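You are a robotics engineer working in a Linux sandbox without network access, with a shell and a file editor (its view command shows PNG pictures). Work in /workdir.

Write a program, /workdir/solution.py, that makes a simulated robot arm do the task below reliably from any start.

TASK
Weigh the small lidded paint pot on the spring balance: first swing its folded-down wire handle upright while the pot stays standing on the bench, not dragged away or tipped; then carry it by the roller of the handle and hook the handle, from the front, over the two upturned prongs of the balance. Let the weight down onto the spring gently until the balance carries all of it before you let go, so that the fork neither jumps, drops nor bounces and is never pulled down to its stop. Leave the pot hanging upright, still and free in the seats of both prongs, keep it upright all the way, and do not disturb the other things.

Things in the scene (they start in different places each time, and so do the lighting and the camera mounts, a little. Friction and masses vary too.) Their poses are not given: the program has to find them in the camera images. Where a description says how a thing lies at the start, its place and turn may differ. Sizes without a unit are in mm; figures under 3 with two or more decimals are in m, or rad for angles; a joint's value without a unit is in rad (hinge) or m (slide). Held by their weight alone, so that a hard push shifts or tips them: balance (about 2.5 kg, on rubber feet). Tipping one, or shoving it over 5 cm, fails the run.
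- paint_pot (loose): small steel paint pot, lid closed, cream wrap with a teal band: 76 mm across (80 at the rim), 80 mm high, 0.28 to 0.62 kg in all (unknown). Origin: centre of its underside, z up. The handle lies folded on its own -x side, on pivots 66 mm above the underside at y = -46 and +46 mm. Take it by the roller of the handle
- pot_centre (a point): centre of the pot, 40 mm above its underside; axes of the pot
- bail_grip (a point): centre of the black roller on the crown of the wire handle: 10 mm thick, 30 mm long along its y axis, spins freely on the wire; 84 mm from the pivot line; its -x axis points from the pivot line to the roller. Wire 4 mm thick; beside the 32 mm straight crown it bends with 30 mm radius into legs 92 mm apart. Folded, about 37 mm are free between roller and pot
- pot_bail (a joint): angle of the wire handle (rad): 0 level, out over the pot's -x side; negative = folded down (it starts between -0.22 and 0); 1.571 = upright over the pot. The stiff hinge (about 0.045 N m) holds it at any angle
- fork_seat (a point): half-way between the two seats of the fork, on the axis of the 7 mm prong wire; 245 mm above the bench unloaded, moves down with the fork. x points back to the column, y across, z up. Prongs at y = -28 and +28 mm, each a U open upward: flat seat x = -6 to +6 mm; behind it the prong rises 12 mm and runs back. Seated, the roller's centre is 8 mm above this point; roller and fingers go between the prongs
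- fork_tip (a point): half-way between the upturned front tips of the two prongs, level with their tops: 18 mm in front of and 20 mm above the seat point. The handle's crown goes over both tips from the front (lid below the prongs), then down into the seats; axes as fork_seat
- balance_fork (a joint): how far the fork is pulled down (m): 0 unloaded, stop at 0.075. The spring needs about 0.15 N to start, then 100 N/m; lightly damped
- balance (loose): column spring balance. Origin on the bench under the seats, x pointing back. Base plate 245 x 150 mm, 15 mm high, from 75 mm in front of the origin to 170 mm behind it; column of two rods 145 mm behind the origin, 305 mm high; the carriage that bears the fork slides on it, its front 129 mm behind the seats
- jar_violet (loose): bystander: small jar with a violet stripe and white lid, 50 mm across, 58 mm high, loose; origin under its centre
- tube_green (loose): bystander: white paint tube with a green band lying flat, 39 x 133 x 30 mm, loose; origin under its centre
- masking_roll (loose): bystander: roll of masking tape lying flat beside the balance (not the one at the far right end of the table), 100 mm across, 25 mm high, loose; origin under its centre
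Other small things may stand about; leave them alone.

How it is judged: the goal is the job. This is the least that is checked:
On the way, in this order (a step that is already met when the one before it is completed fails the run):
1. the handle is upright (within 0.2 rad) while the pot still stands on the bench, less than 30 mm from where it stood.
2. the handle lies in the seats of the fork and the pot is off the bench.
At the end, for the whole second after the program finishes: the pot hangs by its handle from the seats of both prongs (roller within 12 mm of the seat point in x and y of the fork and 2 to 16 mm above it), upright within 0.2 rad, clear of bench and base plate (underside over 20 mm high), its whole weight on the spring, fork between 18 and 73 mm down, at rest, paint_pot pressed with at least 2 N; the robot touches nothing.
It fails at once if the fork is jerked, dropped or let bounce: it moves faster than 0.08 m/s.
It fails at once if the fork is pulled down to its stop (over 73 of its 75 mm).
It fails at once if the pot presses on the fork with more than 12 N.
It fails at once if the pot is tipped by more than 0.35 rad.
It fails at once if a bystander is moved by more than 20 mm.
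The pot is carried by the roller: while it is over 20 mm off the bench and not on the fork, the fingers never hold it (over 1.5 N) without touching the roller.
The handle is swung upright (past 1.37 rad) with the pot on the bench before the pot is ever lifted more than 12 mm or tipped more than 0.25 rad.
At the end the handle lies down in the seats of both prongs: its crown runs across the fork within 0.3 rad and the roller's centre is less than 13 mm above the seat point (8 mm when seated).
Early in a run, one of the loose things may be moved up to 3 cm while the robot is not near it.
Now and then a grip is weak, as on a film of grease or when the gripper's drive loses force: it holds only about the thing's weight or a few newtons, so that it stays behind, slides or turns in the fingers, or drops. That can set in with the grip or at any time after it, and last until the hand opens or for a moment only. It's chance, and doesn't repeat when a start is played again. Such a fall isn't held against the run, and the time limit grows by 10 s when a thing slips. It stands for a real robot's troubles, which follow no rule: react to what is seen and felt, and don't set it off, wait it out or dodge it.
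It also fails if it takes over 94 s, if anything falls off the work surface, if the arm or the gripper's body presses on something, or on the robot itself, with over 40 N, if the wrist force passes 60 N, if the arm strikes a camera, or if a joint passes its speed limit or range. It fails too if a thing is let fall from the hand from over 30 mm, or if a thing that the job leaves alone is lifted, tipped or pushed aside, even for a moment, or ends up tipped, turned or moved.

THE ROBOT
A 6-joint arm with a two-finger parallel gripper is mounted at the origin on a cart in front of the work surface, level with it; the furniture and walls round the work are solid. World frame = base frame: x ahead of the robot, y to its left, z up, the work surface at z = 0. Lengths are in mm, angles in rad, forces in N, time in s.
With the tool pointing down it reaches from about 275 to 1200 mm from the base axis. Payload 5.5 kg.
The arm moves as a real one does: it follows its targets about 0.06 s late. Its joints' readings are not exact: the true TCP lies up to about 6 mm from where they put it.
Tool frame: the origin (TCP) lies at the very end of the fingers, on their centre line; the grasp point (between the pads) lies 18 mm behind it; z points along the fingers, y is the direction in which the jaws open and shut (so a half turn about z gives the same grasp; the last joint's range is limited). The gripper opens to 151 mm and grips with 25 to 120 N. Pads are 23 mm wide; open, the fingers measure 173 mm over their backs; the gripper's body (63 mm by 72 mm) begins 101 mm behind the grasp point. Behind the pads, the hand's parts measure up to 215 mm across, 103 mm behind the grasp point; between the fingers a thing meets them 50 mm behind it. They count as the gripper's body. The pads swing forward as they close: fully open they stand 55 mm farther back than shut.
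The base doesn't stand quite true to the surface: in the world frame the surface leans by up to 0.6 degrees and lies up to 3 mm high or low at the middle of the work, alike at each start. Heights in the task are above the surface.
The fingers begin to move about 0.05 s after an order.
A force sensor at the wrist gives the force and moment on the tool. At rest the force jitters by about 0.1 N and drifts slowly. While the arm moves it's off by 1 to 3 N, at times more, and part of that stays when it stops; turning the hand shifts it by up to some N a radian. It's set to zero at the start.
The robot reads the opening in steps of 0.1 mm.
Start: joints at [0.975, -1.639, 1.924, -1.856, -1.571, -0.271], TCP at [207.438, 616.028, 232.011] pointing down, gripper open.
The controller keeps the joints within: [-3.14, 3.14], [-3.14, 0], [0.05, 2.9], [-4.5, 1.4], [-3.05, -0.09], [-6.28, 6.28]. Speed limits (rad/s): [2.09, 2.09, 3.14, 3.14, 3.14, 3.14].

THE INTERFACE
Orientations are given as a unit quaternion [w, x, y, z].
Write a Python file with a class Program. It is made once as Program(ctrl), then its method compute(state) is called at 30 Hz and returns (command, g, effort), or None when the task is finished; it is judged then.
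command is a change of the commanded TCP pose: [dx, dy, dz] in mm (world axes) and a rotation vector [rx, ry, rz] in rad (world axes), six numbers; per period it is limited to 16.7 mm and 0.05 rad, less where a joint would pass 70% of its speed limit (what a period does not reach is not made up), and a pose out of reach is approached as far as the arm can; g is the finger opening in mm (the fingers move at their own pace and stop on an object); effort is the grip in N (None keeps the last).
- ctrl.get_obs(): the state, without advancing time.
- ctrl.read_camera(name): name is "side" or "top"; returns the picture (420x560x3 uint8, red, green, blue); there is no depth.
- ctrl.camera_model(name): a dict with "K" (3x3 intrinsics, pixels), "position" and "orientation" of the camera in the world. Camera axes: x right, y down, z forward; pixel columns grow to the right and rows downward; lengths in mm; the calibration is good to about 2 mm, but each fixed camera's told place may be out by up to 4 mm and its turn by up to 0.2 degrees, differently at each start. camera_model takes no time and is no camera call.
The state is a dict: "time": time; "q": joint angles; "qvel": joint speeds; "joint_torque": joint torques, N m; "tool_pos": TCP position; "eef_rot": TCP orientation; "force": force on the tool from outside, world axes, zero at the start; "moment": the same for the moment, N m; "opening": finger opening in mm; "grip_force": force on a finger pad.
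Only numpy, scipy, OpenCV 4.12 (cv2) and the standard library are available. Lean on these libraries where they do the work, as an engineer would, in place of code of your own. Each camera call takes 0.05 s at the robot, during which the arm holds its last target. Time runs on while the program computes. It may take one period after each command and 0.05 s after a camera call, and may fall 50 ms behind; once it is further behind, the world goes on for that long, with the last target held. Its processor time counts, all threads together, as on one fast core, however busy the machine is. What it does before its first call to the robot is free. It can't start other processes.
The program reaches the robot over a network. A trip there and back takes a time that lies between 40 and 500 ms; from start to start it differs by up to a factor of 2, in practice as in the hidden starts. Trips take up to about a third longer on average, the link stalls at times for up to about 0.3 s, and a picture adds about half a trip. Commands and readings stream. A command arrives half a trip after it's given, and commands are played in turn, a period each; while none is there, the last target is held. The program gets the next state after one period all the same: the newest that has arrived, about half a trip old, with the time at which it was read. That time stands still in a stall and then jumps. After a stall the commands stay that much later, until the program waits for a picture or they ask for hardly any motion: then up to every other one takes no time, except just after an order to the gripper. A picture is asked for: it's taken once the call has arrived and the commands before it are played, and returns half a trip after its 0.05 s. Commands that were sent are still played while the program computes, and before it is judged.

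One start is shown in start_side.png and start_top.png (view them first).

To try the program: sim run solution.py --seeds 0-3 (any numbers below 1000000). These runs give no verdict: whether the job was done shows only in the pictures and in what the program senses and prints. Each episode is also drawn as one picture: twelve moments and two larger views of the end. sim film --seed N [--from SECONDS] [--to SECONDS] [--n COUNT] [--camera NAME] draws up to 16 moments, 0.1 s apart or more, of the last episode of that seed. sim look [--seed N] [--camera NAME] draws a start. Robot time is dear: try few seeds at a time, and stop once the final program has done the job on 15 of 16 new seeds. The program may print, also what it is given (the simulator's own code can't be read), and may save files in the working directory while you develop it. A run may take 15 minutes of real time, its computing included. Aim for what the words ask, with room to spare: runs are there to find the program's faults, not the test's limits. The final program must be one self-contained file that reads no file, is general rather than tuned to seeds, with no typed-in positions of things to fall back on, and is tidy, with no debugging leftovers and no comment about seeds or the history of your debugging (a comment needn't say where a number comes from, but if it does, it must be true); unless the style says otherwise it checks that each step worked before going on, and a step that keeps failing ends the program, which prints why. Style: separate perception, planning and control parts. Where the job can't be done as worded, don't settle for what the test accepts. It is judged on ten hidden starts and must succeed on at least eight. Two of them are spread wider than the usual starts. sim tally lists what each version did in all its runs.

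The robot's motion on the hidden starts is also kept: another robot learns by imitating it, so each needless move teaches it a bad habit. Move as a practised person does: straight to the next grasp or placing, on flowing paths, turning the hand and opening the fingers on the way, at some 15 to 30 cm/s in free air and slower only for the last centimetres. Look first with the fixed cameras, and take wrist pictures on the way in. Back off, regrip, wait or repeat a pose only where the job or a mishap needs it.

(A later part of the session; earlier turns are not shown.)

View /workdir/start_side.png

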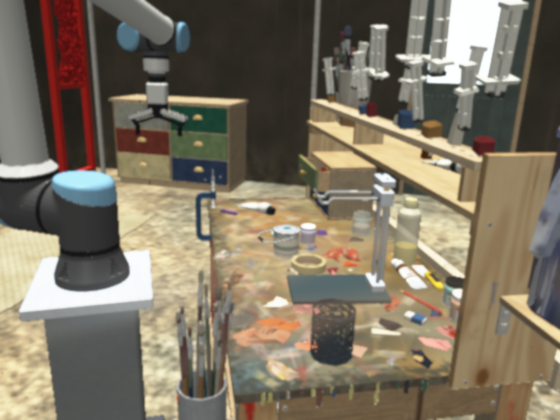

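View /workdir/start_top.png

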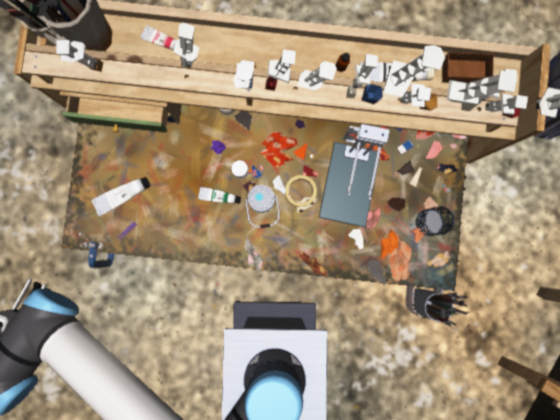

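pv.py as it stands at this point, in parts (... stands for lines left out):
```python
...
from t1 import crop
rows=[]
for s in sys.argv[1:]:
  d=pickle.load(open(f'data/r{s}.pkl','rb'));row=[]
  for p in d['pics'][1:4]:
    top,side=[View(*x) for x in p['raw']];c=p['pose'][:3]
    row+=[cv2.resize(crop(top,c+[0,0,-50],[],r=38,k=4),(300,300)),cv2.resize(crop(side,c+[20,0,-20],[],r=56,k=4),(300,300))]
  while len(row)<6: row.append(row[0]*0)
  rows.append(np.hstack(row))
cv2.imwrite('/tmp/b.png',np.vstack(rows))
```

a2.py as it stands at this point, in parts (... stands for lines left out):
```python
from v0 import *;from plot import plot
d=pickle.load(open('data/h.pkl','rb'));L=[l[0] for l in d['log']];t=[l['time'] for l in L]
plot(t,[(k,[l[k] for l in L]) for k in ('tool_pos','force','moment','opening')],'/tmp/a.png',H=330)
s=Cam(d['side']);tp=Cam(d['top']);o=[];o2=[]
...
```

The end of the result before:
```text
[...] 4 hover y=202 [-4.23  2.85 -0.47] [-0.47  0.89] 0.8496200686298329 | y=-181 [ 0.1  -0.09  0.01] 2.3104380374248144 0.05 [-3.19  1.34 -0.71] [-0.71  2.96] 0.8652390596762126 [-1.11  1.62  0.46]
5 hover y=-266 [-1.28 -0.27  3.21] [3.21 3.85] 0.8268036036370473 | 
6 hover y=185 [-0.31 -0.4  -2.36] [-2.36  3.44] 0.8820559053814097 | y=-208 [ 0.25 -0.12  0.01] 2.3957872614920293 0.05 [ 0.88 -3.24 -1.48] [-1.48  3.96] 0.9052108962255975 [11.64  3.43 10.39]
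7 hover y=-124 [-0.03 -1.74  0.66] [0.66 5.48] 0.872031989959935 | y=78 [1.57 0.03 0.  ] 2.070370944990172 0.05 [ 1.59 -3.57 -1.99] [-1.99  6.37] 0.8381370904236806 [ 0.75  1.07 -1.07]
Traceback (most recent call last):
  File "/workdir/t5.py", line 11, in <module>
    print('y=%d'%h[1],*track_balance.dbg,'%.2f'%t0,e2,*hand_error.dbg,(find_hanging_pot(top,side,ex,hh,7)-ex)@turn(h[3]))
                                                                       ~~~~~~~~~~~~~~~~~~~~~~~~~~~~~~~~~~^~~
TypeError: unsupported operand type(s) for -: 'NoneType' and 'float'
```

```bash
cd /workdir; sed -i 's/CAP_HEIGHT = 405.0/CAP_HEIGHT = 426.0/' p_perc.py; cat p_head.py p_perc.py p_plan.py p_ctrl.py > full.py; cat > t6.py <<'E'
import sys,pickle;from full import *
from t1 import crop
o=[]
for s in sys.argv[1:]:
    d=pickle.load(open(f'data/r{s}.pkl','rb'));p=d['pics'][1];top,side=[View(*x) for x in p['raw']];h=p['pose']
    pot=find_pot(top,side,Balance(*p['bal']),[-.1],h,32);e=hand_error(top,side,h,32);print(e,hand_error.dbg)
    o.append(cv2.resize(crop(side,h[:3]+[20,0,45]+e,[hand_from_side(side,h,32).placed(e),placed_bail(pot),pot_from_side(side,pot.base).placed(pot.base)],r=90,k=5),(900,900)))
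cv2.imwrite('/tmp/b.png',np.vstack([np.hstack(o[:2]),np.hstack(o[2:])]))
E
python3 t6.py 1 3 5 7
```

View /tmp/b.png

```text
[-5.42  7.47  3.31] (array([ 3.31, -1.89]), np.float64(0.6888338795449256))
[-2.35 -1.72  0.12] (array([ 0.12, -0.57]), np.float64(0.7111011320261943))
[-1.03  1.05  2.86] (array([2.86, 2.17]), np.float64(0.827959703417208))
[-0.15 -1.9   0.86] (array([0.86, 3.42]), np.float64(0.8717539035917193))
```

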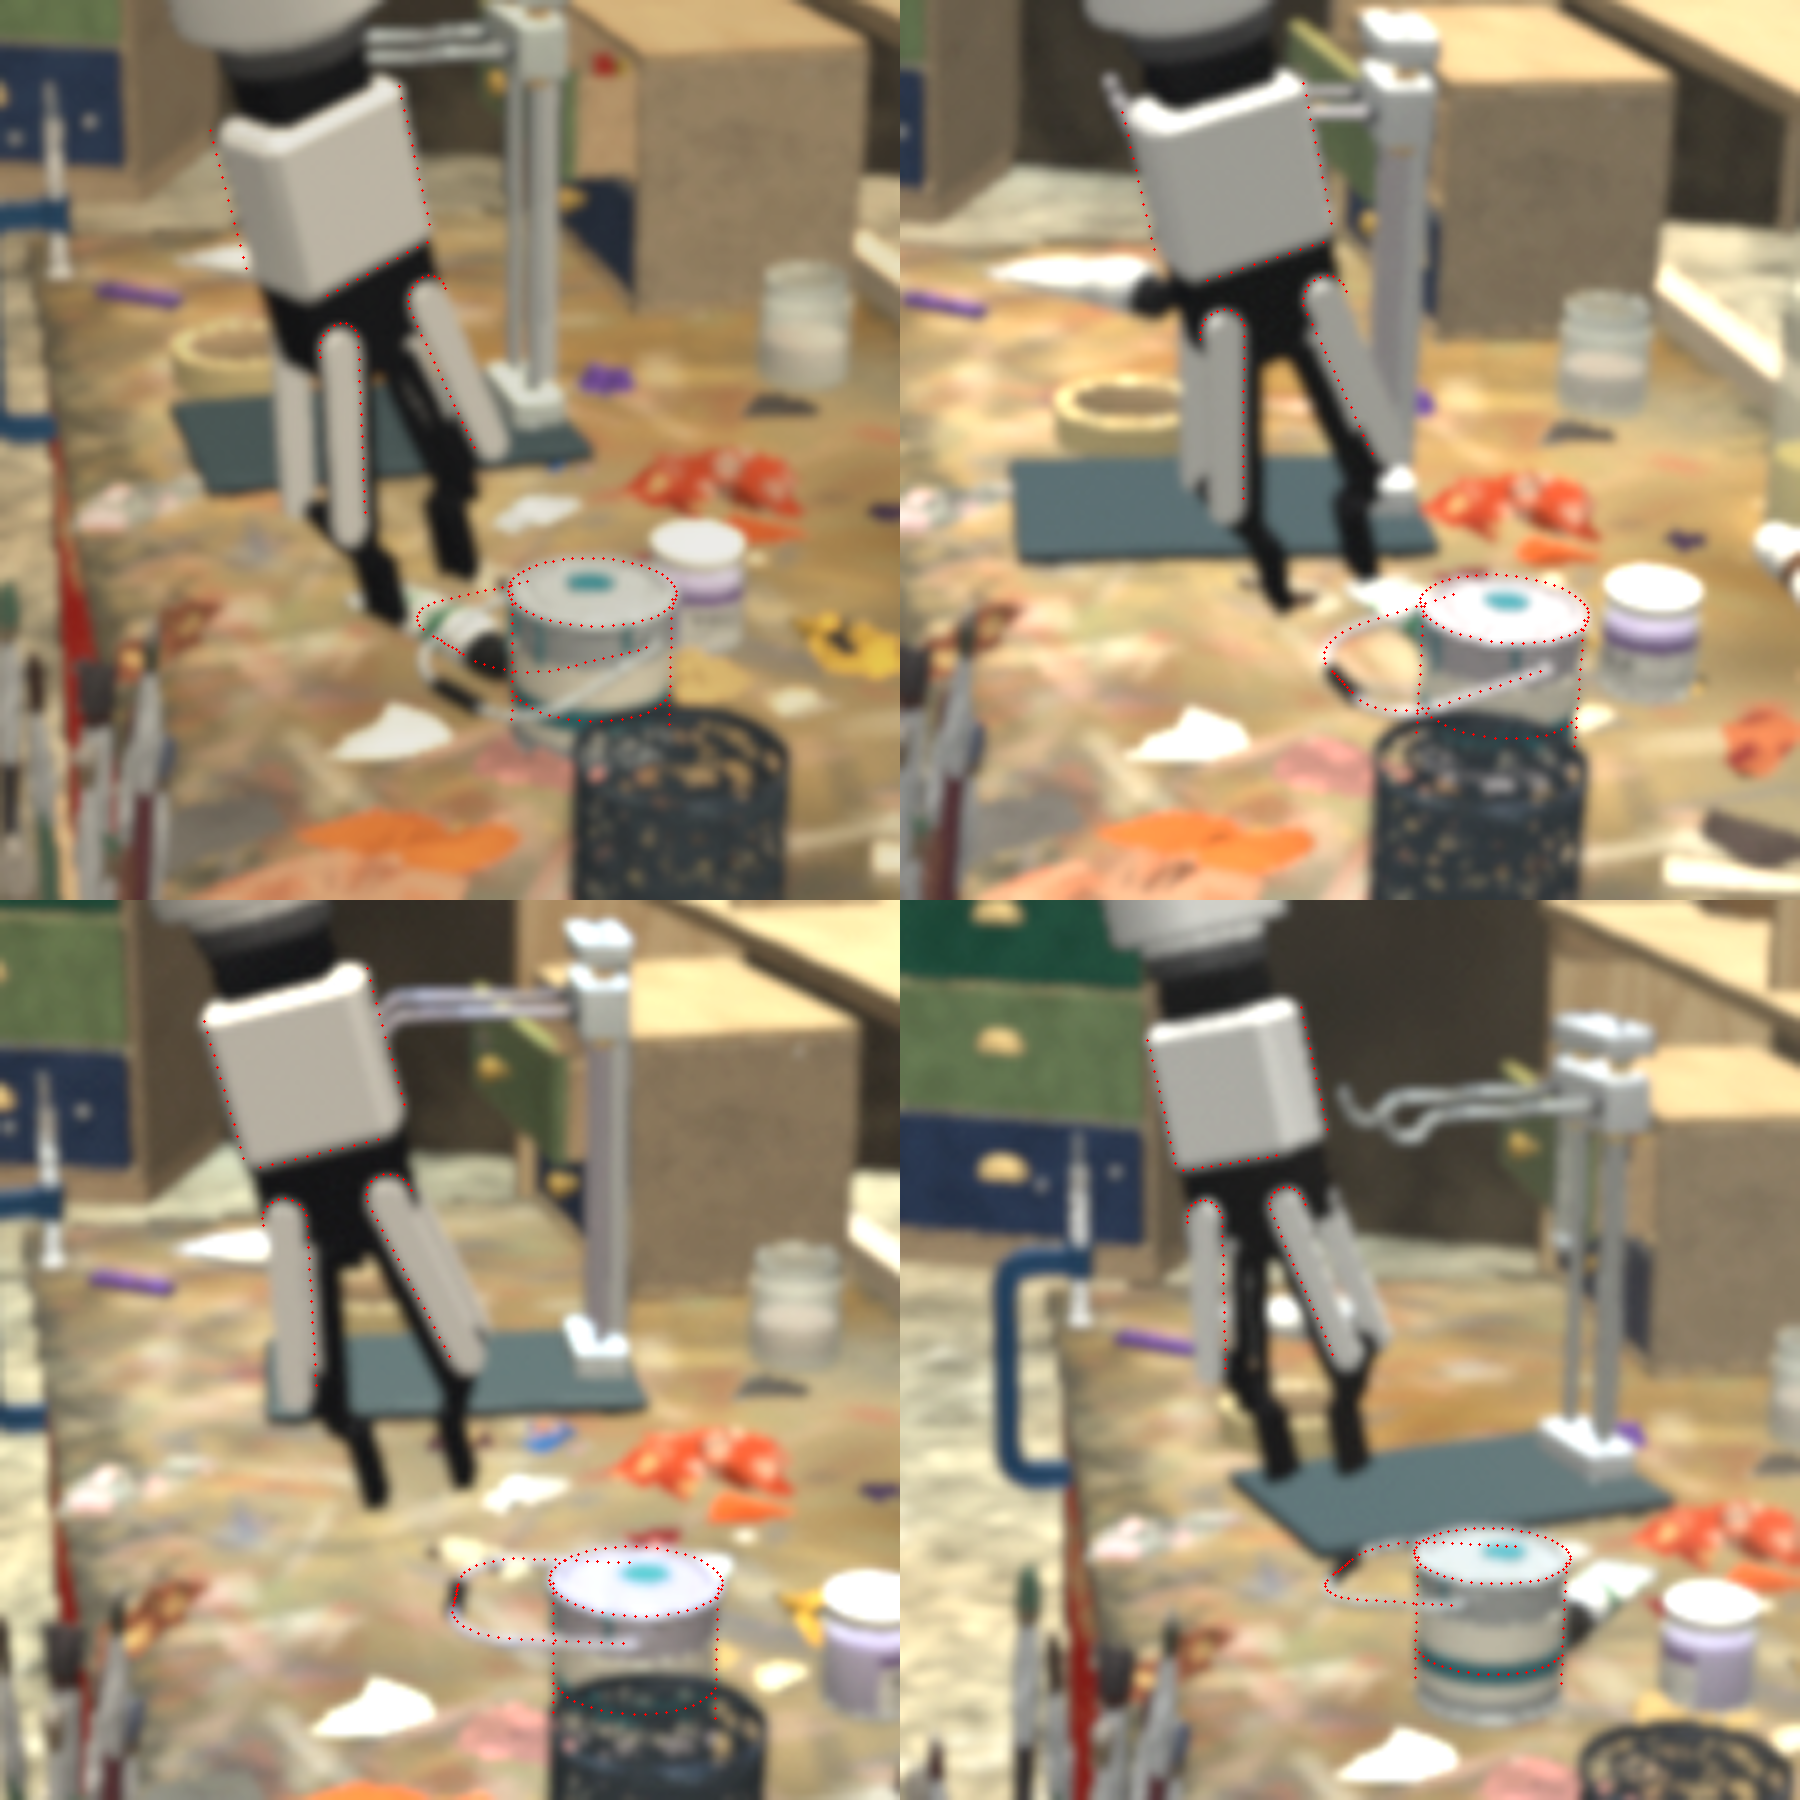

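```bash
cd /workdir; python3 - <<'E'
from ed import sub
s=open('p_perc.py').read()
a=s.index("    top_x, top_z, out_x");b=s.index("    return Outline.join(*parts).placed(hand[:3], axes)")
s=s[:a]+'''    top_x, top_z, out_x, face, radius, thickness = LINK
    spread = opening / 2 + out_x - top_x
    for sign in (-1, 1):
        upper = np.array([sign * top_x, near * face, top_z])
        lower = upper + [sign * spread, 0.0, -np.sqrt(80.0 ** 2 - spread ** 2)]
        angles = np.linspace(0.0, np.pi, 12)
        rim = radius * np.c_[-near * np.cos(angles), 0 * angles, np.sin(angles)]
        rim[:, 1] -= near * thickness * np.clip(2 * rim @ camera / radius / np.linalg.norm(camera), 0.0, 1.0)
        parts.append(Outline.line(upper + rim, EDGE, GREY, step=3.0))
        edge = [lower + rim[0], upper + rim[0]] if sign * near > 0 else [upper + rim[-1], lower + rim[-1]]
        parts.append(Outline.line(edge, EDGE, GREY, weight=0.7))
'''+s[b:]
s=s.replace("21.5, 10.2]","23.0, 9.5, 4.0]").replace("half_x, half_y, low, rounding, high = HOUSING","half_x, half_y, low, rounding, front, high = HOUSING").replace("near * half_y, low]","near * front, low]").replace("11.0, 220.0]","11.0, 26.5, 220.0]")
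open('p_perc.py','w').write(s)
E
cat p_head.py p_perc.py p_plan.py p_ctrl.py > full.py
cat > t7.py <<'E'
import sys,pickle,full;from full import *
np.set_printoptions(precision=2,suppress=True,linewidth=200)
H=[]
for s in range(8):
    d=pickle.load(open(f'data/r{s}.pkl','rb'))
    for p in d['pics'][1:3]: H.append((View(*p['raw'][1]),p['pose'],32 if p['op'] else 6.7))
d=pickle.load(open('data/h.pkl','rb'))
for st,p,g,si,to in d['pics'][1:]:
    if g==70: continue
    h=p.copy();h[:3]+=18*hand_axes(h)[:,2];H.append((View(si,d['side']),h,g))
E=[np.zeros(3) for _ in H]
for it in range(5):
    for k,(v,h,g) in enumerate(H):
        o=hand_from_side(v,h,g);u,q=best_fit(lambda u:v.match(o.placed([u[0],0,u[1]])),grid(np.arange(-12,13,2),np.arange(-12,13,2)),[1,1]);E[k]=np.array([u[0],0,u[1]])
        if it in(0,4):print(np.round([*u,q],2),end='')
    def f(u):
        full.HOUSING[:5]=u[:5];full.LINK[:]=[u[5],125.,*u[6:]]
        return np.mean([v.match(hand_from_side(v,h,g).placed(e)) for (v,h,g),e in zip(H,E)])
    u,q=best_fit(f,[[*HOUSING[:5],LINK[0],*LINK[2:]]],[1.5]*10);f(u);print('\n',u,q)
E
python3 t7.py
```

```text
[-0.89 -1.5   0.85][-0.35 -2.04  0.85][-0.43  0.4   0.7 ][ 3.86 -2.34  0.86][-3.56  3.84  0.89][-1.54  1.91  0.89][-2.15 -1.74  0.71][ 2.73 -5.39  0.84][-2.09 -1.57  0.85][-0.36 -2.5   0.87][-1.86  3.34  0.83][-0.66  2.21  0.86][3.63 2.69 0.88][0.8  2.35 0.91][-2.59  1.18  0.87][-4.28  0.71  0.84][ 1.64 -3.17  0.87][ 0.95 -3.79  0.83][-0.06 -2.6   0.85][ 1.15 -3.09  0.83][-1.16 -5.77  0.84][-1.43 -5.84  0.86][-1.17 -5.78  0.84][ 1.81 -5.82  0.63]
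 [ 35.8   27.34 151.78  14.15  22.9   23.79  25.1   21.52   9.78   1.2 ] 0.8412245881295295

 [ 35.8   27.34 151.78  14.15  22.9   23.79  25.1   21.52   9.78   1.2 ] 0.8427662223389137

 [ 35.8   27.34 151.78  14.15  22.9   23.79  25.1   21.52   9.78   1.2 ] 0.8427662223389137

 [ 35.8   27.34 151.78  14.15  22.9   23.79  25.1   21.52   9.78   1.2 ] 0.8427662223389137
[-0.78 -1.51  0.86][ 0.01 -2.64  0.85][0.82 0.02 0.71][ 3.88 -2.88  0.86][-3.49  3.54  0.89][-1.49  1.83  0.89][-1.81 -2.48  0.72][ 2.52 -5.5   0.84][-1.96 -1.81  0.85][-0.32 -2.84  0.87][-1.87  2.94  0.84][-0.71  1.94  0.87][3.46 2.74 0.88][0.99 1.96 0.91][-2.55  1.    0.87][-4.15  0.52  0.84][ 1.67 -2.9   0.88][ 0.92 -3.59  0.84][-0.05 -2.67  0.86][ 1.23 -3.11  0.85][-1.12 -5.52  0.85][-1.36 -5.68  0.87][-1.1  -5.56  0.85][ 1.5  -5.47  0.67]
 [ 35.8   27.34 151.78  14.15  22.9   23.79  25.1   21.52   9.78   1.2 ] 0.8427662223389137
```

```bash
cd /workdir; python3 - <<'E'
from ed import sub
s=open('p_perc.py').read()
a=s.index("def hand_from_side");b=s.index("def hand_error")
s=s[:a]+'''def hand_from_side(side, hand, opening):
    """The light housing and the two nearer finger links of the gripper as the side camera sees them."""
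    axes = hand_axes(hand)
    camera = (side.position - hand[:3]) @ axes
    near = np.sign(camera[1])
    across = np.array([-camera[1], camera[0]]) / np.hypot(*camera[:2])
    right = np.sign(across) * HOUSING_CORE + HOUSING_ROUNDING * across
    low, high = HOUSING_SPAN
    parts = [Outline.line([[*-right, high], [*-right, low + 4]], EDGE, BLUE),
             Outline.line([[*right, low + 4], [*right, high]], EDGE, BLUE),
             Outline.line([[near * x, near * HOUSING_FACE, low] for x in (27, -27)], EDGE, GREY, weight=2.0)]
    angles = np.linspace(0.0, np.pi, 12)
    rim = LINK_RADIUS * np.c_[-near * np.cos(angles), 0 * angles, np.sin(angles)]
    spread = opening / 2 + LINK_SPREAD
    for sign in (-1, 1):
        upper = LINK_PIVOT * [sign, near, 1]
        lower = upper + [sign * spread, 0.0, -np.sqrt(LINK_LENGTH ** 2 - spread ** 2)]
        inner = [lower + rim[0], upper + rim[0]] if sign * near > 0 else [upper + rim[-1], lower + rim[-1]]
        parts += [Outline.line(upper + rim, EDGE, GREY, step=3.0), Outline.line(inner, EDGE, GREY, weight=0.7)]
    return Outline.join(*parts).placed(hand[:3], axes)


'''+s[b:]
a=s.index("def track_balance");b=s.index("def lid_candidates")
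s=s[:a]+'''def track_balance(top, side, known):
    """The balance, perhaps nudged and partly hidden, near where it was. The side view is registered on the fork."""
    def moved(p):
        return Balance(known.base + turn(known.yaw) @ [p[0], p[1], 0.0], known.yaw + p[2])

    def score(p):
        balance = moved(p)
        prongs = placed_prongs(balance)
        return top.match(PLATE.placed(balance.base, turn(balance.yaw))) + top.match(prongs) + side.match(prongs)

    starts = [np.zeros(3)]
    if score(starts[0]) < 1.8:
        steps = np.arange(-36.0, 37.0, 4.0)
        starts = max(grid(steps, steps, [0.0]), key=score) + grid([-3, 0, 3], [-3, 0, 3], np.arange(-0.12, 0.13, 0.04))
    p, quality = best_fit(score, starts, [2, 2, 0.015])
    return moved(p) if quality > 1.1 else None


'''+s[b:]
a=s.index("    def score(p):\n        bail = placed_bail");b=s.index("def hand_from_side")
s=s[:a]+'''    def score(p):
        bail = placed_bail(Pot(base, *p))
        return top.match(bail) + side.match(bail)

    angles = np.arange(*bail_range, 0.04)
    yaw, _ = max(grid(np.arange(-1.56, 1.57, 0.06), angles[1::3]), key=score)
    (yaw, bail), quality = best_fit(score, grid(yaw + np.array([-0.04, 0.0, 0.04]), angles), [0.02, 0.02])
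    return Pot(base, yaw, bail) if quality > 0.45 else None


def pot_drift(side, pot):
    """How far the pot has gone along its own x axis, by the registered side view; None if it is not seen."""
    body, forward = pot_from_side(side, pot.base).placed(pot.base), turn(pot.yaw)[:, 0]
    (drift, _), quality = best_fit(lambda p: side.match(body.placed(p[0] * forward + p[1] * UP)),
                                   grid(np.arange(-20, 21, 4), [0]), [2, 1])
    return drift if quality > 0.25 else None


'''+s[b:]
open('p_perc.py','w').write(s)
sub('p_perc.py','''def find_pot(top, side, balance, bails, hand=None, opening=0.0):
    """The standing pot, its handle near one of the given angles, or None. Registers the side view on it."""''','''def find_pot(top, side, balance, bail_range):
    """The standing pot with its handle in a range of angles, or None. Registers the side view on it."""''',
"fit_lid(top, guess, hand, opening)\n        side","fit_lid(top, guess)\n        side","def fit_lid(top, guess, hand=None, opening=0.0):","def fit_lid(top, guess):","clear_of_hand(top, LID.placed(guess), hand, opening)\n    move, quality","LID.placed(guess)\n    move, quality",
"    if hand is None:\n        return outline\n","","    hand_error.dbg = (p, quality)\n","",
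"LINK_MOMENTS = np.array([99.06, 44.47])\nLINK_LEAN = np.array([[0.35, 0.42, 0.57], [0.34, 0.22, 0.26]])\nJOINT_DRAG = 2.4\n\n\n","",
"LINK_MOMENTS * np.cos","ARM_MOMENTS * np.cos","LINK_LEAN @","ARM_LEAN @")
sub('p_head.py',"UPPER_ARM, FOREARM = 0.6127, 0.5716     # m\n","""UPPER_ARM, FOREARM = 0.6127, 0.5716     # m
# Fitted to the torques of the unloaded arm, for upper arm and forearm: moment of the own weight when
# level (N m); the same when upright, as a constant and by cosine and sine of the first joint; drag (N m s).
ARM_MOMENTS = np.array([99.06, 44.47])
ARM_LEAN = np.array([[0.35, 0.42, 0.57], [0.34, 0.22, 0.26]])
JOINT_DRAG = 2.4

# Looks of the hand, in its own axes about the grasp point, fitted to pictures.
HOUSING_CORE, HOUSING_ROUNDING = np.array([21.6, 13.1]), 14.2       # a rounded box
HOUSING_FACE, HOUSING_SPAN = 23.0, (152.0, 220.0)
LINK_PIVOT, LINK_LENGTH, LINK_RADIUS, LINK_SPREAD = np.array([23.8, 21.5, 125.0]), 80.0, 9.8, 1.3
CAP_HEIGHT = 426.0                  # light blue cap on the last joint
""")
s=open('p_plan.py').read()
a=s.index("def round_the_fork");b=s.index("    def is_clear")
s=s[:a]+'''def round_the_fork(start, goal, balance, front, half_width):
    """Waypoints from start to goal that stay out of the strip behind `front` that holds fork and column."""
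    axes = turn(balance.yaw)
    a, b = (start[:3] - balance.base) @ axes, (goal[:3] - balance.base) @ axes
    corners = [np.array([front, np.clip(end[1], -half_width, half_width), 0.0]) for end in (a, b)]

'''+s[b:]
a=s.index("def plan_approach");b=s.index("def plan_carry")
s=s[:a]+'''def is_nearly_upright(bail):
    return np.abs(UPRIGHT - bail) < EASE_ANGLE


def grasp_pose(pot):
    return pose_for(roller_of(pot), pot.yaw, CARRY_DEPTH if is_nearly_upright(pot.bail) else SWING_DEPTH)


def is_under_fork(pot, balance):
    x, y, _ = (roller_of(pot) - balance.base) @ turn(balance.yaw)
    return x > -45.0 and abs(y) < 75.0


def plan_approach(start, pot, balance):
    """To a pose just short of the roller."""
    waypoints = round_the_fork(start, backed_off(grasp_pose(pot), HOVER), balance, -100.0, 115.0)
    waypoints[1:-1, 4] = start[4]
    return flow(waypoints, 280.0, 0.55)


def plan_swing(pot):
    """Path and openings that take the roller along its arc to upright.

    On the steep part of the arc the roller is gripped and led a little high, because a push along the
    handle would tip a light pot there.  On the flat part the fingers only guide it, so that an error
    in height does no harm, and slide down to the carrying grip.
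    """
    start = grasp_pose(pot)
    first = pot.bail if is_nearly_upright(pot.bail) else pot.bail - ARC_LEAD * np.sign(UPRIGHT - pot.bail)
    angles = np.linspace(first, UPRIGHT, max(int(abs(UPRIGHT - first) / 1.1 * RATE), 4))
    angles = smoothed(angles[:, None], 0.4, 0.15)[:, 0]
    path = np.array([shifted(start, roller_of(pot, angle) - roller_of(pot, first)) for angle in angles])
    eased = is_nearly_upright(angles)
    slide = smoothed((np.cumsum(eased) > 4)[:, None].astype(float), 0.45, 0.15)[:len(angles)]
    end = backed_off(np.r_[roller_of(pot, UPRIGHT), start[3:]], -CARRY_DEPTH)
    return path + slide / slide[-1] * (end - path[-1]), np.where(eased, EASED, 0.0)


def staging_pose(balance):
    return pose_for(balance.base + turn(balance.yaw) @ STAGING, balance.yaw, CARRY_DEPTH)


'''+s[b:]
open('p_plan.py','w').write(s)
sub('p_plan.py',"    staging = pose_for(balance.base + turn(balance.yaw) @ STAGING, balance.yaw, CARRY_DEPTH)\n    waypoints = np.vstack([start, round_the_fork(shifted(start, 95.0 * UP), staging, balance, STAGING[0] - 1, 125.0)])",
"    route = round_the_fork(shifted(start, 95.0 * UP), staging_pose(balance), balance, STAGING[0], 125.0)\n    waypoints = np.vstack([start, route])",
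"EASE_ANGLE = 0.6            # the grip is eased this far before upright","EASE_ANGLE = 0.55           # the grip is eased this far before upright\nARC_LEAD = 0.05             # the arc is laid out from this much below the handle's angle",
"([], corners[-1:], corners[:1])","([], corners[1:], corners[:1])",
"def plan_stop",'''def plan_unhook(start, staging):
    """Up with the fork until it is unloaded, and back out over the tips."""
    above = shifted(start, (staging[2] - start[2]) * UP)
    return flow([start, above, staging], np.array([LOWERING_SPEED, 80.0]), SWING_PERIOD)


def plan_stop''')
s=open('p_ctrl.py').read()
a=s.index("    def grip(self")
s=s[:a]+'''    def grip(self, effort):
        """Close on the roller; a grip that is felt to be weak is opened and taken again."""
        for _ in range(2):
            self.opening, self.effort = 0.0, effort
            yield from self.hold(0.15)
            yield from self.wait_for(lambda: self.state["grip_force"] > 0.6 * effort, 1.2)
            if not self.has_roller():
                raise Mishap(f"the fingers closed to {self.state['opening']:.1f} mm, not on the roller")
            if self.state["grip_force"] > 0.6 * effort:
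                return
            self.opening = OPEN
            yield from self.hold(0.4)
        raise Mishap("the grip stays weak")

    # The job

    def run(self):
        try:
            for attempt in range(ATTEMPTS):
                try:
                    self.survey(FOLDED if attempt == 0 else ANY_ANGLE)
                    yield from self.reach_roller()
                    yield from self.raise_handle()
                    yield from self.hang_pot()
                    return
                except Mishap as mishap:
                    print(f"{self.state['time']:.1f} s: {mishap}")
                    yield from self.clear_view()
            raise Failure(f"no success in {ATTEMPTS} attempts")
        except Failure as failure:
            print(f"Stopped: {failure}")

    def survey(self, bail_range):
        for _ in range(3):
            top, side = self.look("top", "side")
            if self.balance is None:
                self.balance = find_balance(top)
                if self.balance is None:
                    continue
                register(side, placed_prongs(self.balance))
                self.fork_shift = side.shift
            self.pot = find_pot(top, side, self.balance, bail_range)
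            if self.pot is not None:
                return
        raise Failure("no standing pot in sight" if self.balance else "no balance in sight")

    def follow_balance(self, top, side):
        """Bring the balance's pose up to date; leaves the side view registered on the fork."""
        side.shift = self.fork_shift
        balance = track_balance(top, side, self.balance)
        if balance is not None and np.linalg.norm(balance.base - self.balance.base) > 3.0:
            self.note("balance moved", d=balance.base - self.balance.base)
            self.balance = balance
        return balance is not None

    def reach_roller(self):
        """Go to the roller, with a second look on the way in for moved things and for the hand's error."""
        if is_under_fork(self.pot, self.balance):
            raise Failure("the pot stands under the fork, where the hand has no room")
        self.opening = OPEN
        yield from self.follow(plan_approach(self.pose, self.pot, self.balance))
        top, side = self.look("top", "side")
        self.follow_balance(top, side)
        pot = find_pot(top, side, self.balance, (self.pot.bail - 0.08, self.pot.bail + 0.09))
        if pot is not None and np.linalg.norm(pot.base - self.pot.base) > 2.5:
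            self.note("pot moved", d=pot.base - self.pot.base, yaw=pot.yaw - self.pot.yaw)
            if np.linalg.norm(pot.base - self.pot.base) > 50.0:
                raise Mishap("the pot is not where it was seen")
            self.pot = pot
        if pot is None and not is_nearly_upright(self.pot.bail):
            raise Mishap("the pot is not made out from close by")
        if pot is None:
            side.shift = self.pot_shift
        self.pot_shift = side.shift
        error = hand_error(top, side, self.pose, OPEN)
        if error is None:
            raise Mishap("the hand is not made out")
        self.error = error
        self.note("hover", e=error, bail=self.pot.bail)
        self.tare += yield from self.read_load()
        grasp = shifted(grasp_pose(self.pot), -error)
        yield from self.follow(flow([self.pose, backed_off(grasp, 35.0), grasp], np.array([120.0, 70.0]), 0.3))

    def raise_handle(self):
        if not is_nearly_upright(self.pot.bail):
            yield from self.grip(SWING_EFFORT)
        for pose, opening in zip(*plan_swing(self.pot)):
            yield from self.check(holding=True)
            self.opening = opening
            yield shifted(pose, -self.error)
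        self.opening, self.effort = 0.0, CARRY_EFFORT
        yield from self.hold(0.1)
        side, = self.look("side")
        yield from self.grip(CARRY_EFFORT)
        side.shift = self.pot_shift
        drift = pot_drift(side, self.pot)
        self.note("drift", d=drift)
        if drift is None or abs(drift) > 9.0:
            raise Mishap("the pot gave way, so the handle is not upright")
        side.shift = self.fork_shift
        if side.match(placed_prongs(self.balance)) < 0.3:
            self.follow_balance(*self.look("top"), side)

    def hang_pot(self):
        yield from self.follow(plan_carry(self.pose, self.balance), holding=True)
        for _ in range(3):
            top, side = self.look("top", "side")
            weight = yield from self.read_load()
            yield from self.check(holding=True)
            if weight < 0.7 * LEAST_WEIGHT:
                raise Mishap(f"only {weight:.1f} N hang from the hand")
            staging, seated = self.pose, self.aim_at_seats(top, side)
            sag = (weight - SPRING_PRELOAD) / SPRING_RATE
            yield from self.let_down(seated, sag)
            if abs(seated[2] - self.pose[2] - sag) < 5.0 or not self.has_roller() or self.hangs_in_seats(sag):
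                break
            print(f"{self.state['time']:.1f} s: the handle missed the seats")
            yield from self.follow(plan_unhook(self.pose, staging), holding=True)
        else:
            raise Failure("the handle does not go into the seats")
        yield from self.let_go()
        if not self.hangs_in_seats(sag):
            raise Mishap("the pot is not seen hanging from the seats")
        print(f"The pot hangs on the balance: {weight / 9.81:.2f} kg, fork about {sag:.0f} mm down.")

    def aim_at_seats(self, top, side):
        """The pose that puts the roller, as it now lies in the hand, into the seats of the unloaded fork."""
        self.follow_balance(top, side)
        register(side, placed_prongs(self.balance))
        self.fork_shift = side.shift
        opening = self.state["opening"]
        error = hand_error(top, side, self.pose, opening)
        hand = shifted(self.pose, self.error if error is None else error)
        _, across, back = hand_axes(hand).T
        roller = hand[:3] + CARRY_DEPTH * back
        slip = hanging_offset(top, side, roller, hand, opening)
        self.note("aim", error=error, d=None if slip is None else slip @ turn(hand[3]))
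        if slip is not None:
            roller = roller + slip[2] / back[2] * back + slip @ across * across
        return shifted(self.pose, self.balance.base + (SEAT_HEIGHT + SEATED_ROLLER) * UP - roller)

    def let_down(self, seated, sag):
        """Hook the handle on and sink with the fork until the hand bears nothing."""
        lowest = seated[2] - FORK_TRAVEL
        level = seated[2] - sag             # where the spring bears it all
        levels = deque(maxlen=11)
        for pose in plan_hook(self.pose, seated):
            height = pose_of(self.state)[2]
            if height < seated[2]:
                levels.append(height - (torque_load(self.state) - self.tare) / SPRING_RATE)
            yield from self.check(holding=not levels)
            if len(levels) > 4:
                level = np.median(levels)
            remaining = self.pose[2] - max(level, lowest)
            if remaining < 5.0 or not self.has_roller():
                break
            yield pose
        yield from plan_stop(self.pose, np.array([0.0, 0.0, -np.clip(remaining, 2.0, 5.0) / 4.5, 0.0, 0.0]))
        for _ in range(4):
            load = yield from self.read_load()
            self.note("load", load=load, sag=sag, miss=seated[2] - self.pose[2] - sag)
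            target = max(self.pose[2] - load / SPRING_RATE, lowest)
            if abs(target - self.pose[2]) < 1.5 or not self.has_roller():
                return
            yield from flow([self.pose, shifted(self.pose, (target - self.pose[2]) * UP)], 20.0, 0.2)
        raise Failure(f"the spring does not take up the pot, {load:.1f} N are left")

    def let_go(self):
        """The pads are soft, so opening slowly hands over what little load is left without a jerk."""
        for opening in np.linspace(self.state["opening"], ROLLER_THICKNESS + 0.3, 18):
            self.opening = opening
            yield self.pose
        self.opening = OPEN
        yield from self.hold(0.2)
        yield from self.follow(flow([self.pose, backed_off(self.pose, 70.0)], 150.0))

    def hangs_in_seats(self, sag):
        top, side = self.look("top", "side")
        side.shift = self.fork_shift
        register(side, placed_prongs(self.balance, sag))
        roller = self.balance.base + (SEAT_HEIGHT + SEATED_ROLLER - sag) * UP
        offset = hanging_offset(top, side, roller, self.pose, self.state["opening"])
        self.note("end", d=None if offset is None else offset @ turn(self.balance.yaw), sh=side.shift - self.fork_shift)
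        return offset is not None and np.all(np.abs(offset @ turn(self.balance.yaw)) < [9.0, 12.0, 6.0])

    def clear_view(self):
        """Let go and draw back toward the robot until the cameras see the pot."""
        self.opening = OPEN
        yield from self.hold(0.3)
        away = backed_off(self.pose, 70.0)
        aside = pose_for(away[:3] - turn(away[3]) @ [80.0, 0.0, 0.0], away[3])
        yield from flow([self.pose, away, aside], 180.0)

    def note(self, *a, **k):
        pass
'''
open('p_ctrl.py','w').write(s)
sub('p_ctrl.py','''    def look(self):
        return [View(self.ctrl.read_camera(name), self.ctrl.camera_model(name)) for name in ("top", "side")]''','''    def look(self, *cameras):
        return [View(self.ctrl.read_camera(name), self.ctrl.camera_model(name)) for name in cameras]''',
"ATTEMPTS = 4\n","ATTEMPTS = 4\nFOLDED, ANY_ANGLE = (-0.26, 0.06), (-0.26, 2.4)     # ranges in which the handle is looked for\n",
"        self.balance = self.pot = None\n","        self.balance = self.pot = None\n        self.fork_shift = self.pot_shift = None     # register the side view on the one or the other\n",
"            if self.pot is not None:\n","            if self.pot is not None:\n                self.pot_shift = side.shift\n","for _ in range(5):\n            loads","for _ in range(4):\n            loads",
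"            yield from self.hold(0.15)\n            yield from self.wait_for","            yield self.pose\n            yield from self.wait_for")
s=open('p_perc.py').read()
a=s.index("def find_hanging_pot");b=s.index("    body = pot_from_side(side, guess)")
s=s[:a]+'''def hanging_offset(top, side, roller, hand, opening):
    """Where the pot hangs less where it would hang from a given place of the roller, or None."""
    guess = roller - HANG_LENGTH * UP
'''+s[b:]
s=s.replace("return guess + move if","return move if")
open('p_perc.py','w').write(s)
sub('p_dev.py',"def look(s):","def look(s,*cams):","for n in ('top','side')]","for n in cams]")
E
cat > pv.py <<'E'
import sys,pickle;from full import *
from t1 import crop
rows=[]
for s in sys.argv[1:]:
  d=pickle.load(open(f'data/r{s}.pkl','rb'));row=[]
  for p in d['pics'][1:]:
    c=p['pose'][:3]
    for x in p['raw']:
      v=View(*x);top=v.position[2]>1000
      if top and not row and 0: continue
      im=cv2.resize(crop(v,c+([0,0,-50] if top else [20,0,-75]),[],r=38 if top else int(64000/np.linalg.norm(c-v.position)),k=4),(256,256));cv2.putText(im,'%s %.1f'%(s,p['t']),(3,14),0,.5,(0,255,255));row.append(im)
  while len(row)%7: row.append(row[0]*0)
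  rows+=[np.hstack(row[i:i+7]) for i in range(0,len(row),7)]
cv2.imwrite('/tmp/b.png',np.vstack(rows))
E
sed -i 's/grep -v pkl log.txt/grep -vE "pkl|drawn|printed:|pot Pot" log.txt | sed "s,np.float64,,g;s,array,,g;s,(forces smoothed.*limit),,"/' go.sh
bash go.sh 3-8;  python3 pv.py 3 4 5 6 7 8; python3 sw.py 3 4 5 6 7 8
```

View /tmp/b.png

View /tmp/a.png

```text
seed 3: ran (21.46 s, 0.17 s of it while the program computed)
  peaks : {'wrist_N': 5.11, 'joint_speed': 0.42}
    4.5 hover {'e': ([-1.82, -2.18, -0.5 ]), 'bail': (-0.2)}
    9.3 drift {'d': (-6.36)}
    13.8 aim {'error': ([ 2.7 , -4.46, -3.8 ]), 'd': ([-3.  ,  2.43, -0.39])}
    17.9 load {'load': (0.04), 'sag': (36.99), 'miss': (0.85)}
    19.7 end {'d': ([-2.45,  0.4 , -0.99]), 'sh': ([ 0.28, -0.59])}
    The pot hangs on the balance: 0.39 kg, fork about 37 mm down.
seed 4: ran (21.77 s, 0.12 s of it while the program computed)
  peaks : {'wrist_N': 5.49, 'joint_speed': 0.27}
    3.0 hover {'e': ([-4.56,  1.55, -0.62]), 'bail': (-0.09)}
    8.1 drift {'d': (-4.56)}
    12.0 aim {'error': ([-2.78,  2.9 , -1.26]), 'd': ([-1.76,  0.39,  0.5 ])}
    16.6 load {'load': (0.51), 'sag': (48.22), 'miss': (1.57)}
    17.4 load {'load': (-0.03), 'sag': (48.22), 'miss': (6.66)}
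    17.4 end {'d': ([-0.75,  0.96, -1.83]), 'sh': ([-0.4 ,  1.76])}
    19.8 end {'d': ([-2.52,  0.25, -2.62]), 'sh': ([-0.09, -0.46])}
    The pot hangs on the balance: 0.51 kg, fork about 48 mm down.
seed 5: ran (23.24 s, 0.12 s of it while the program computed)
  peaks : {'wrist_N': 6.32, 'joint_speed': 0.43}
    4.8 hover {'e': ([-0.76,  0.95,  2.68]), 'bail': (0.01)}
    9.8 drift {'d': (-3.75)}
    14.6 aim {'error': ([ 1.16, -2.27, -3.13]), 'd': ([-2.48,  0.58, -0.09])}
    19.4 load {'load': (0.15), 'sag': (55.24), 'miss': (1.46)}
    21.2 end {'d': ([-2.46, -0.47, -0.84]), 'sh': ([-0.02, -0.05])}
    The pot hangs on the balance: 0.58 kg, fork about 55 mm down.
seed 6: ran (21.52 s, 0.12 s of it while the program computed)
  peaks : {'wrist_N': 5.07, 'joint_speed': 0.29}
    3.0 hover {'e': ([-0.87, -2.46, -2.61]), 'bail': (-0.18)}
    7.9 drift {'d': (-3.97)}
    11.7 aim {'error': ([ 1.37, -1.45, -1.97]), 'd': ([-0.22,  0.13, -0.12])}
    15.7 load {'load': (0.28), 'sag': (32.66), 'miss': (1.68)}
    16.4 load {'load': (-0.17), 'sag': (32.66), 'miss': (4.53)}
    17.1 load {'load': (-0.17), 'sag': (32.66), 'miss': (2.78)}
    17.8 load {'load': (-0.07), 'sag': (32.66), 'miss': (1.07)}
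    19.6 end {'d': ([-0.54,  0.43, -1.69]), 'sh': ([ 0.06, -0.24])}
    The pot hangs on the balance: 0.35 kg, fork about 33 mm down.
seed 7: ran (20.91 s, 0.18 s of it while the program computed)
  peaks : {'wrist_N': 6.25, 'joint_speed': 0.39}
    3.9 hover {'e': ([ 0.16, -1.96,  0.23]), 'bail': (-0.12)}
    8.6 drift {'d': (-6.97)}
    12.9 aim {'error': ([ 0.81, -2.97, -2.23]), 'd': ([ 2.56,  0.93, -2.  ])}
    17.3 load {'load': (0.01), 'sag': (45.91), 'miss': (2.21)}
    19.1 end {'d': ([ 0.78,  0.12, -0.54]), 'sh': ([-0.06,  0.16])}
    The pot hangs on the balance: 0.48 kg, fork about 46 mm down.
seed 8: ran (20.27 s, 0.12 s of it while the program computed)
  peaks : {'wrist_N': 5.25, 'joint_speed': 0.34}
    3.2 hover {'e': ([-2.32, -2.51, -1.12]), 'bail': (-0.11)}
    8.2 drift {'d': (-5.01)}
    12.1 aim {'error': ([-1.41, -3.23, -2.37]), 'd': ([-0.54,  0.93,  0.13])}
    16.3 load {'load': (0.08), 'sag': (38.82), 'miss': (1.72)}
    18.1 end {'d': ([-0.38,  0.75, -1.78]), 'sh': ([-0.26, -0.18])}
    The pot hangs on the balance: 0.41 kg, fork about 39 mm down.
6 run
```

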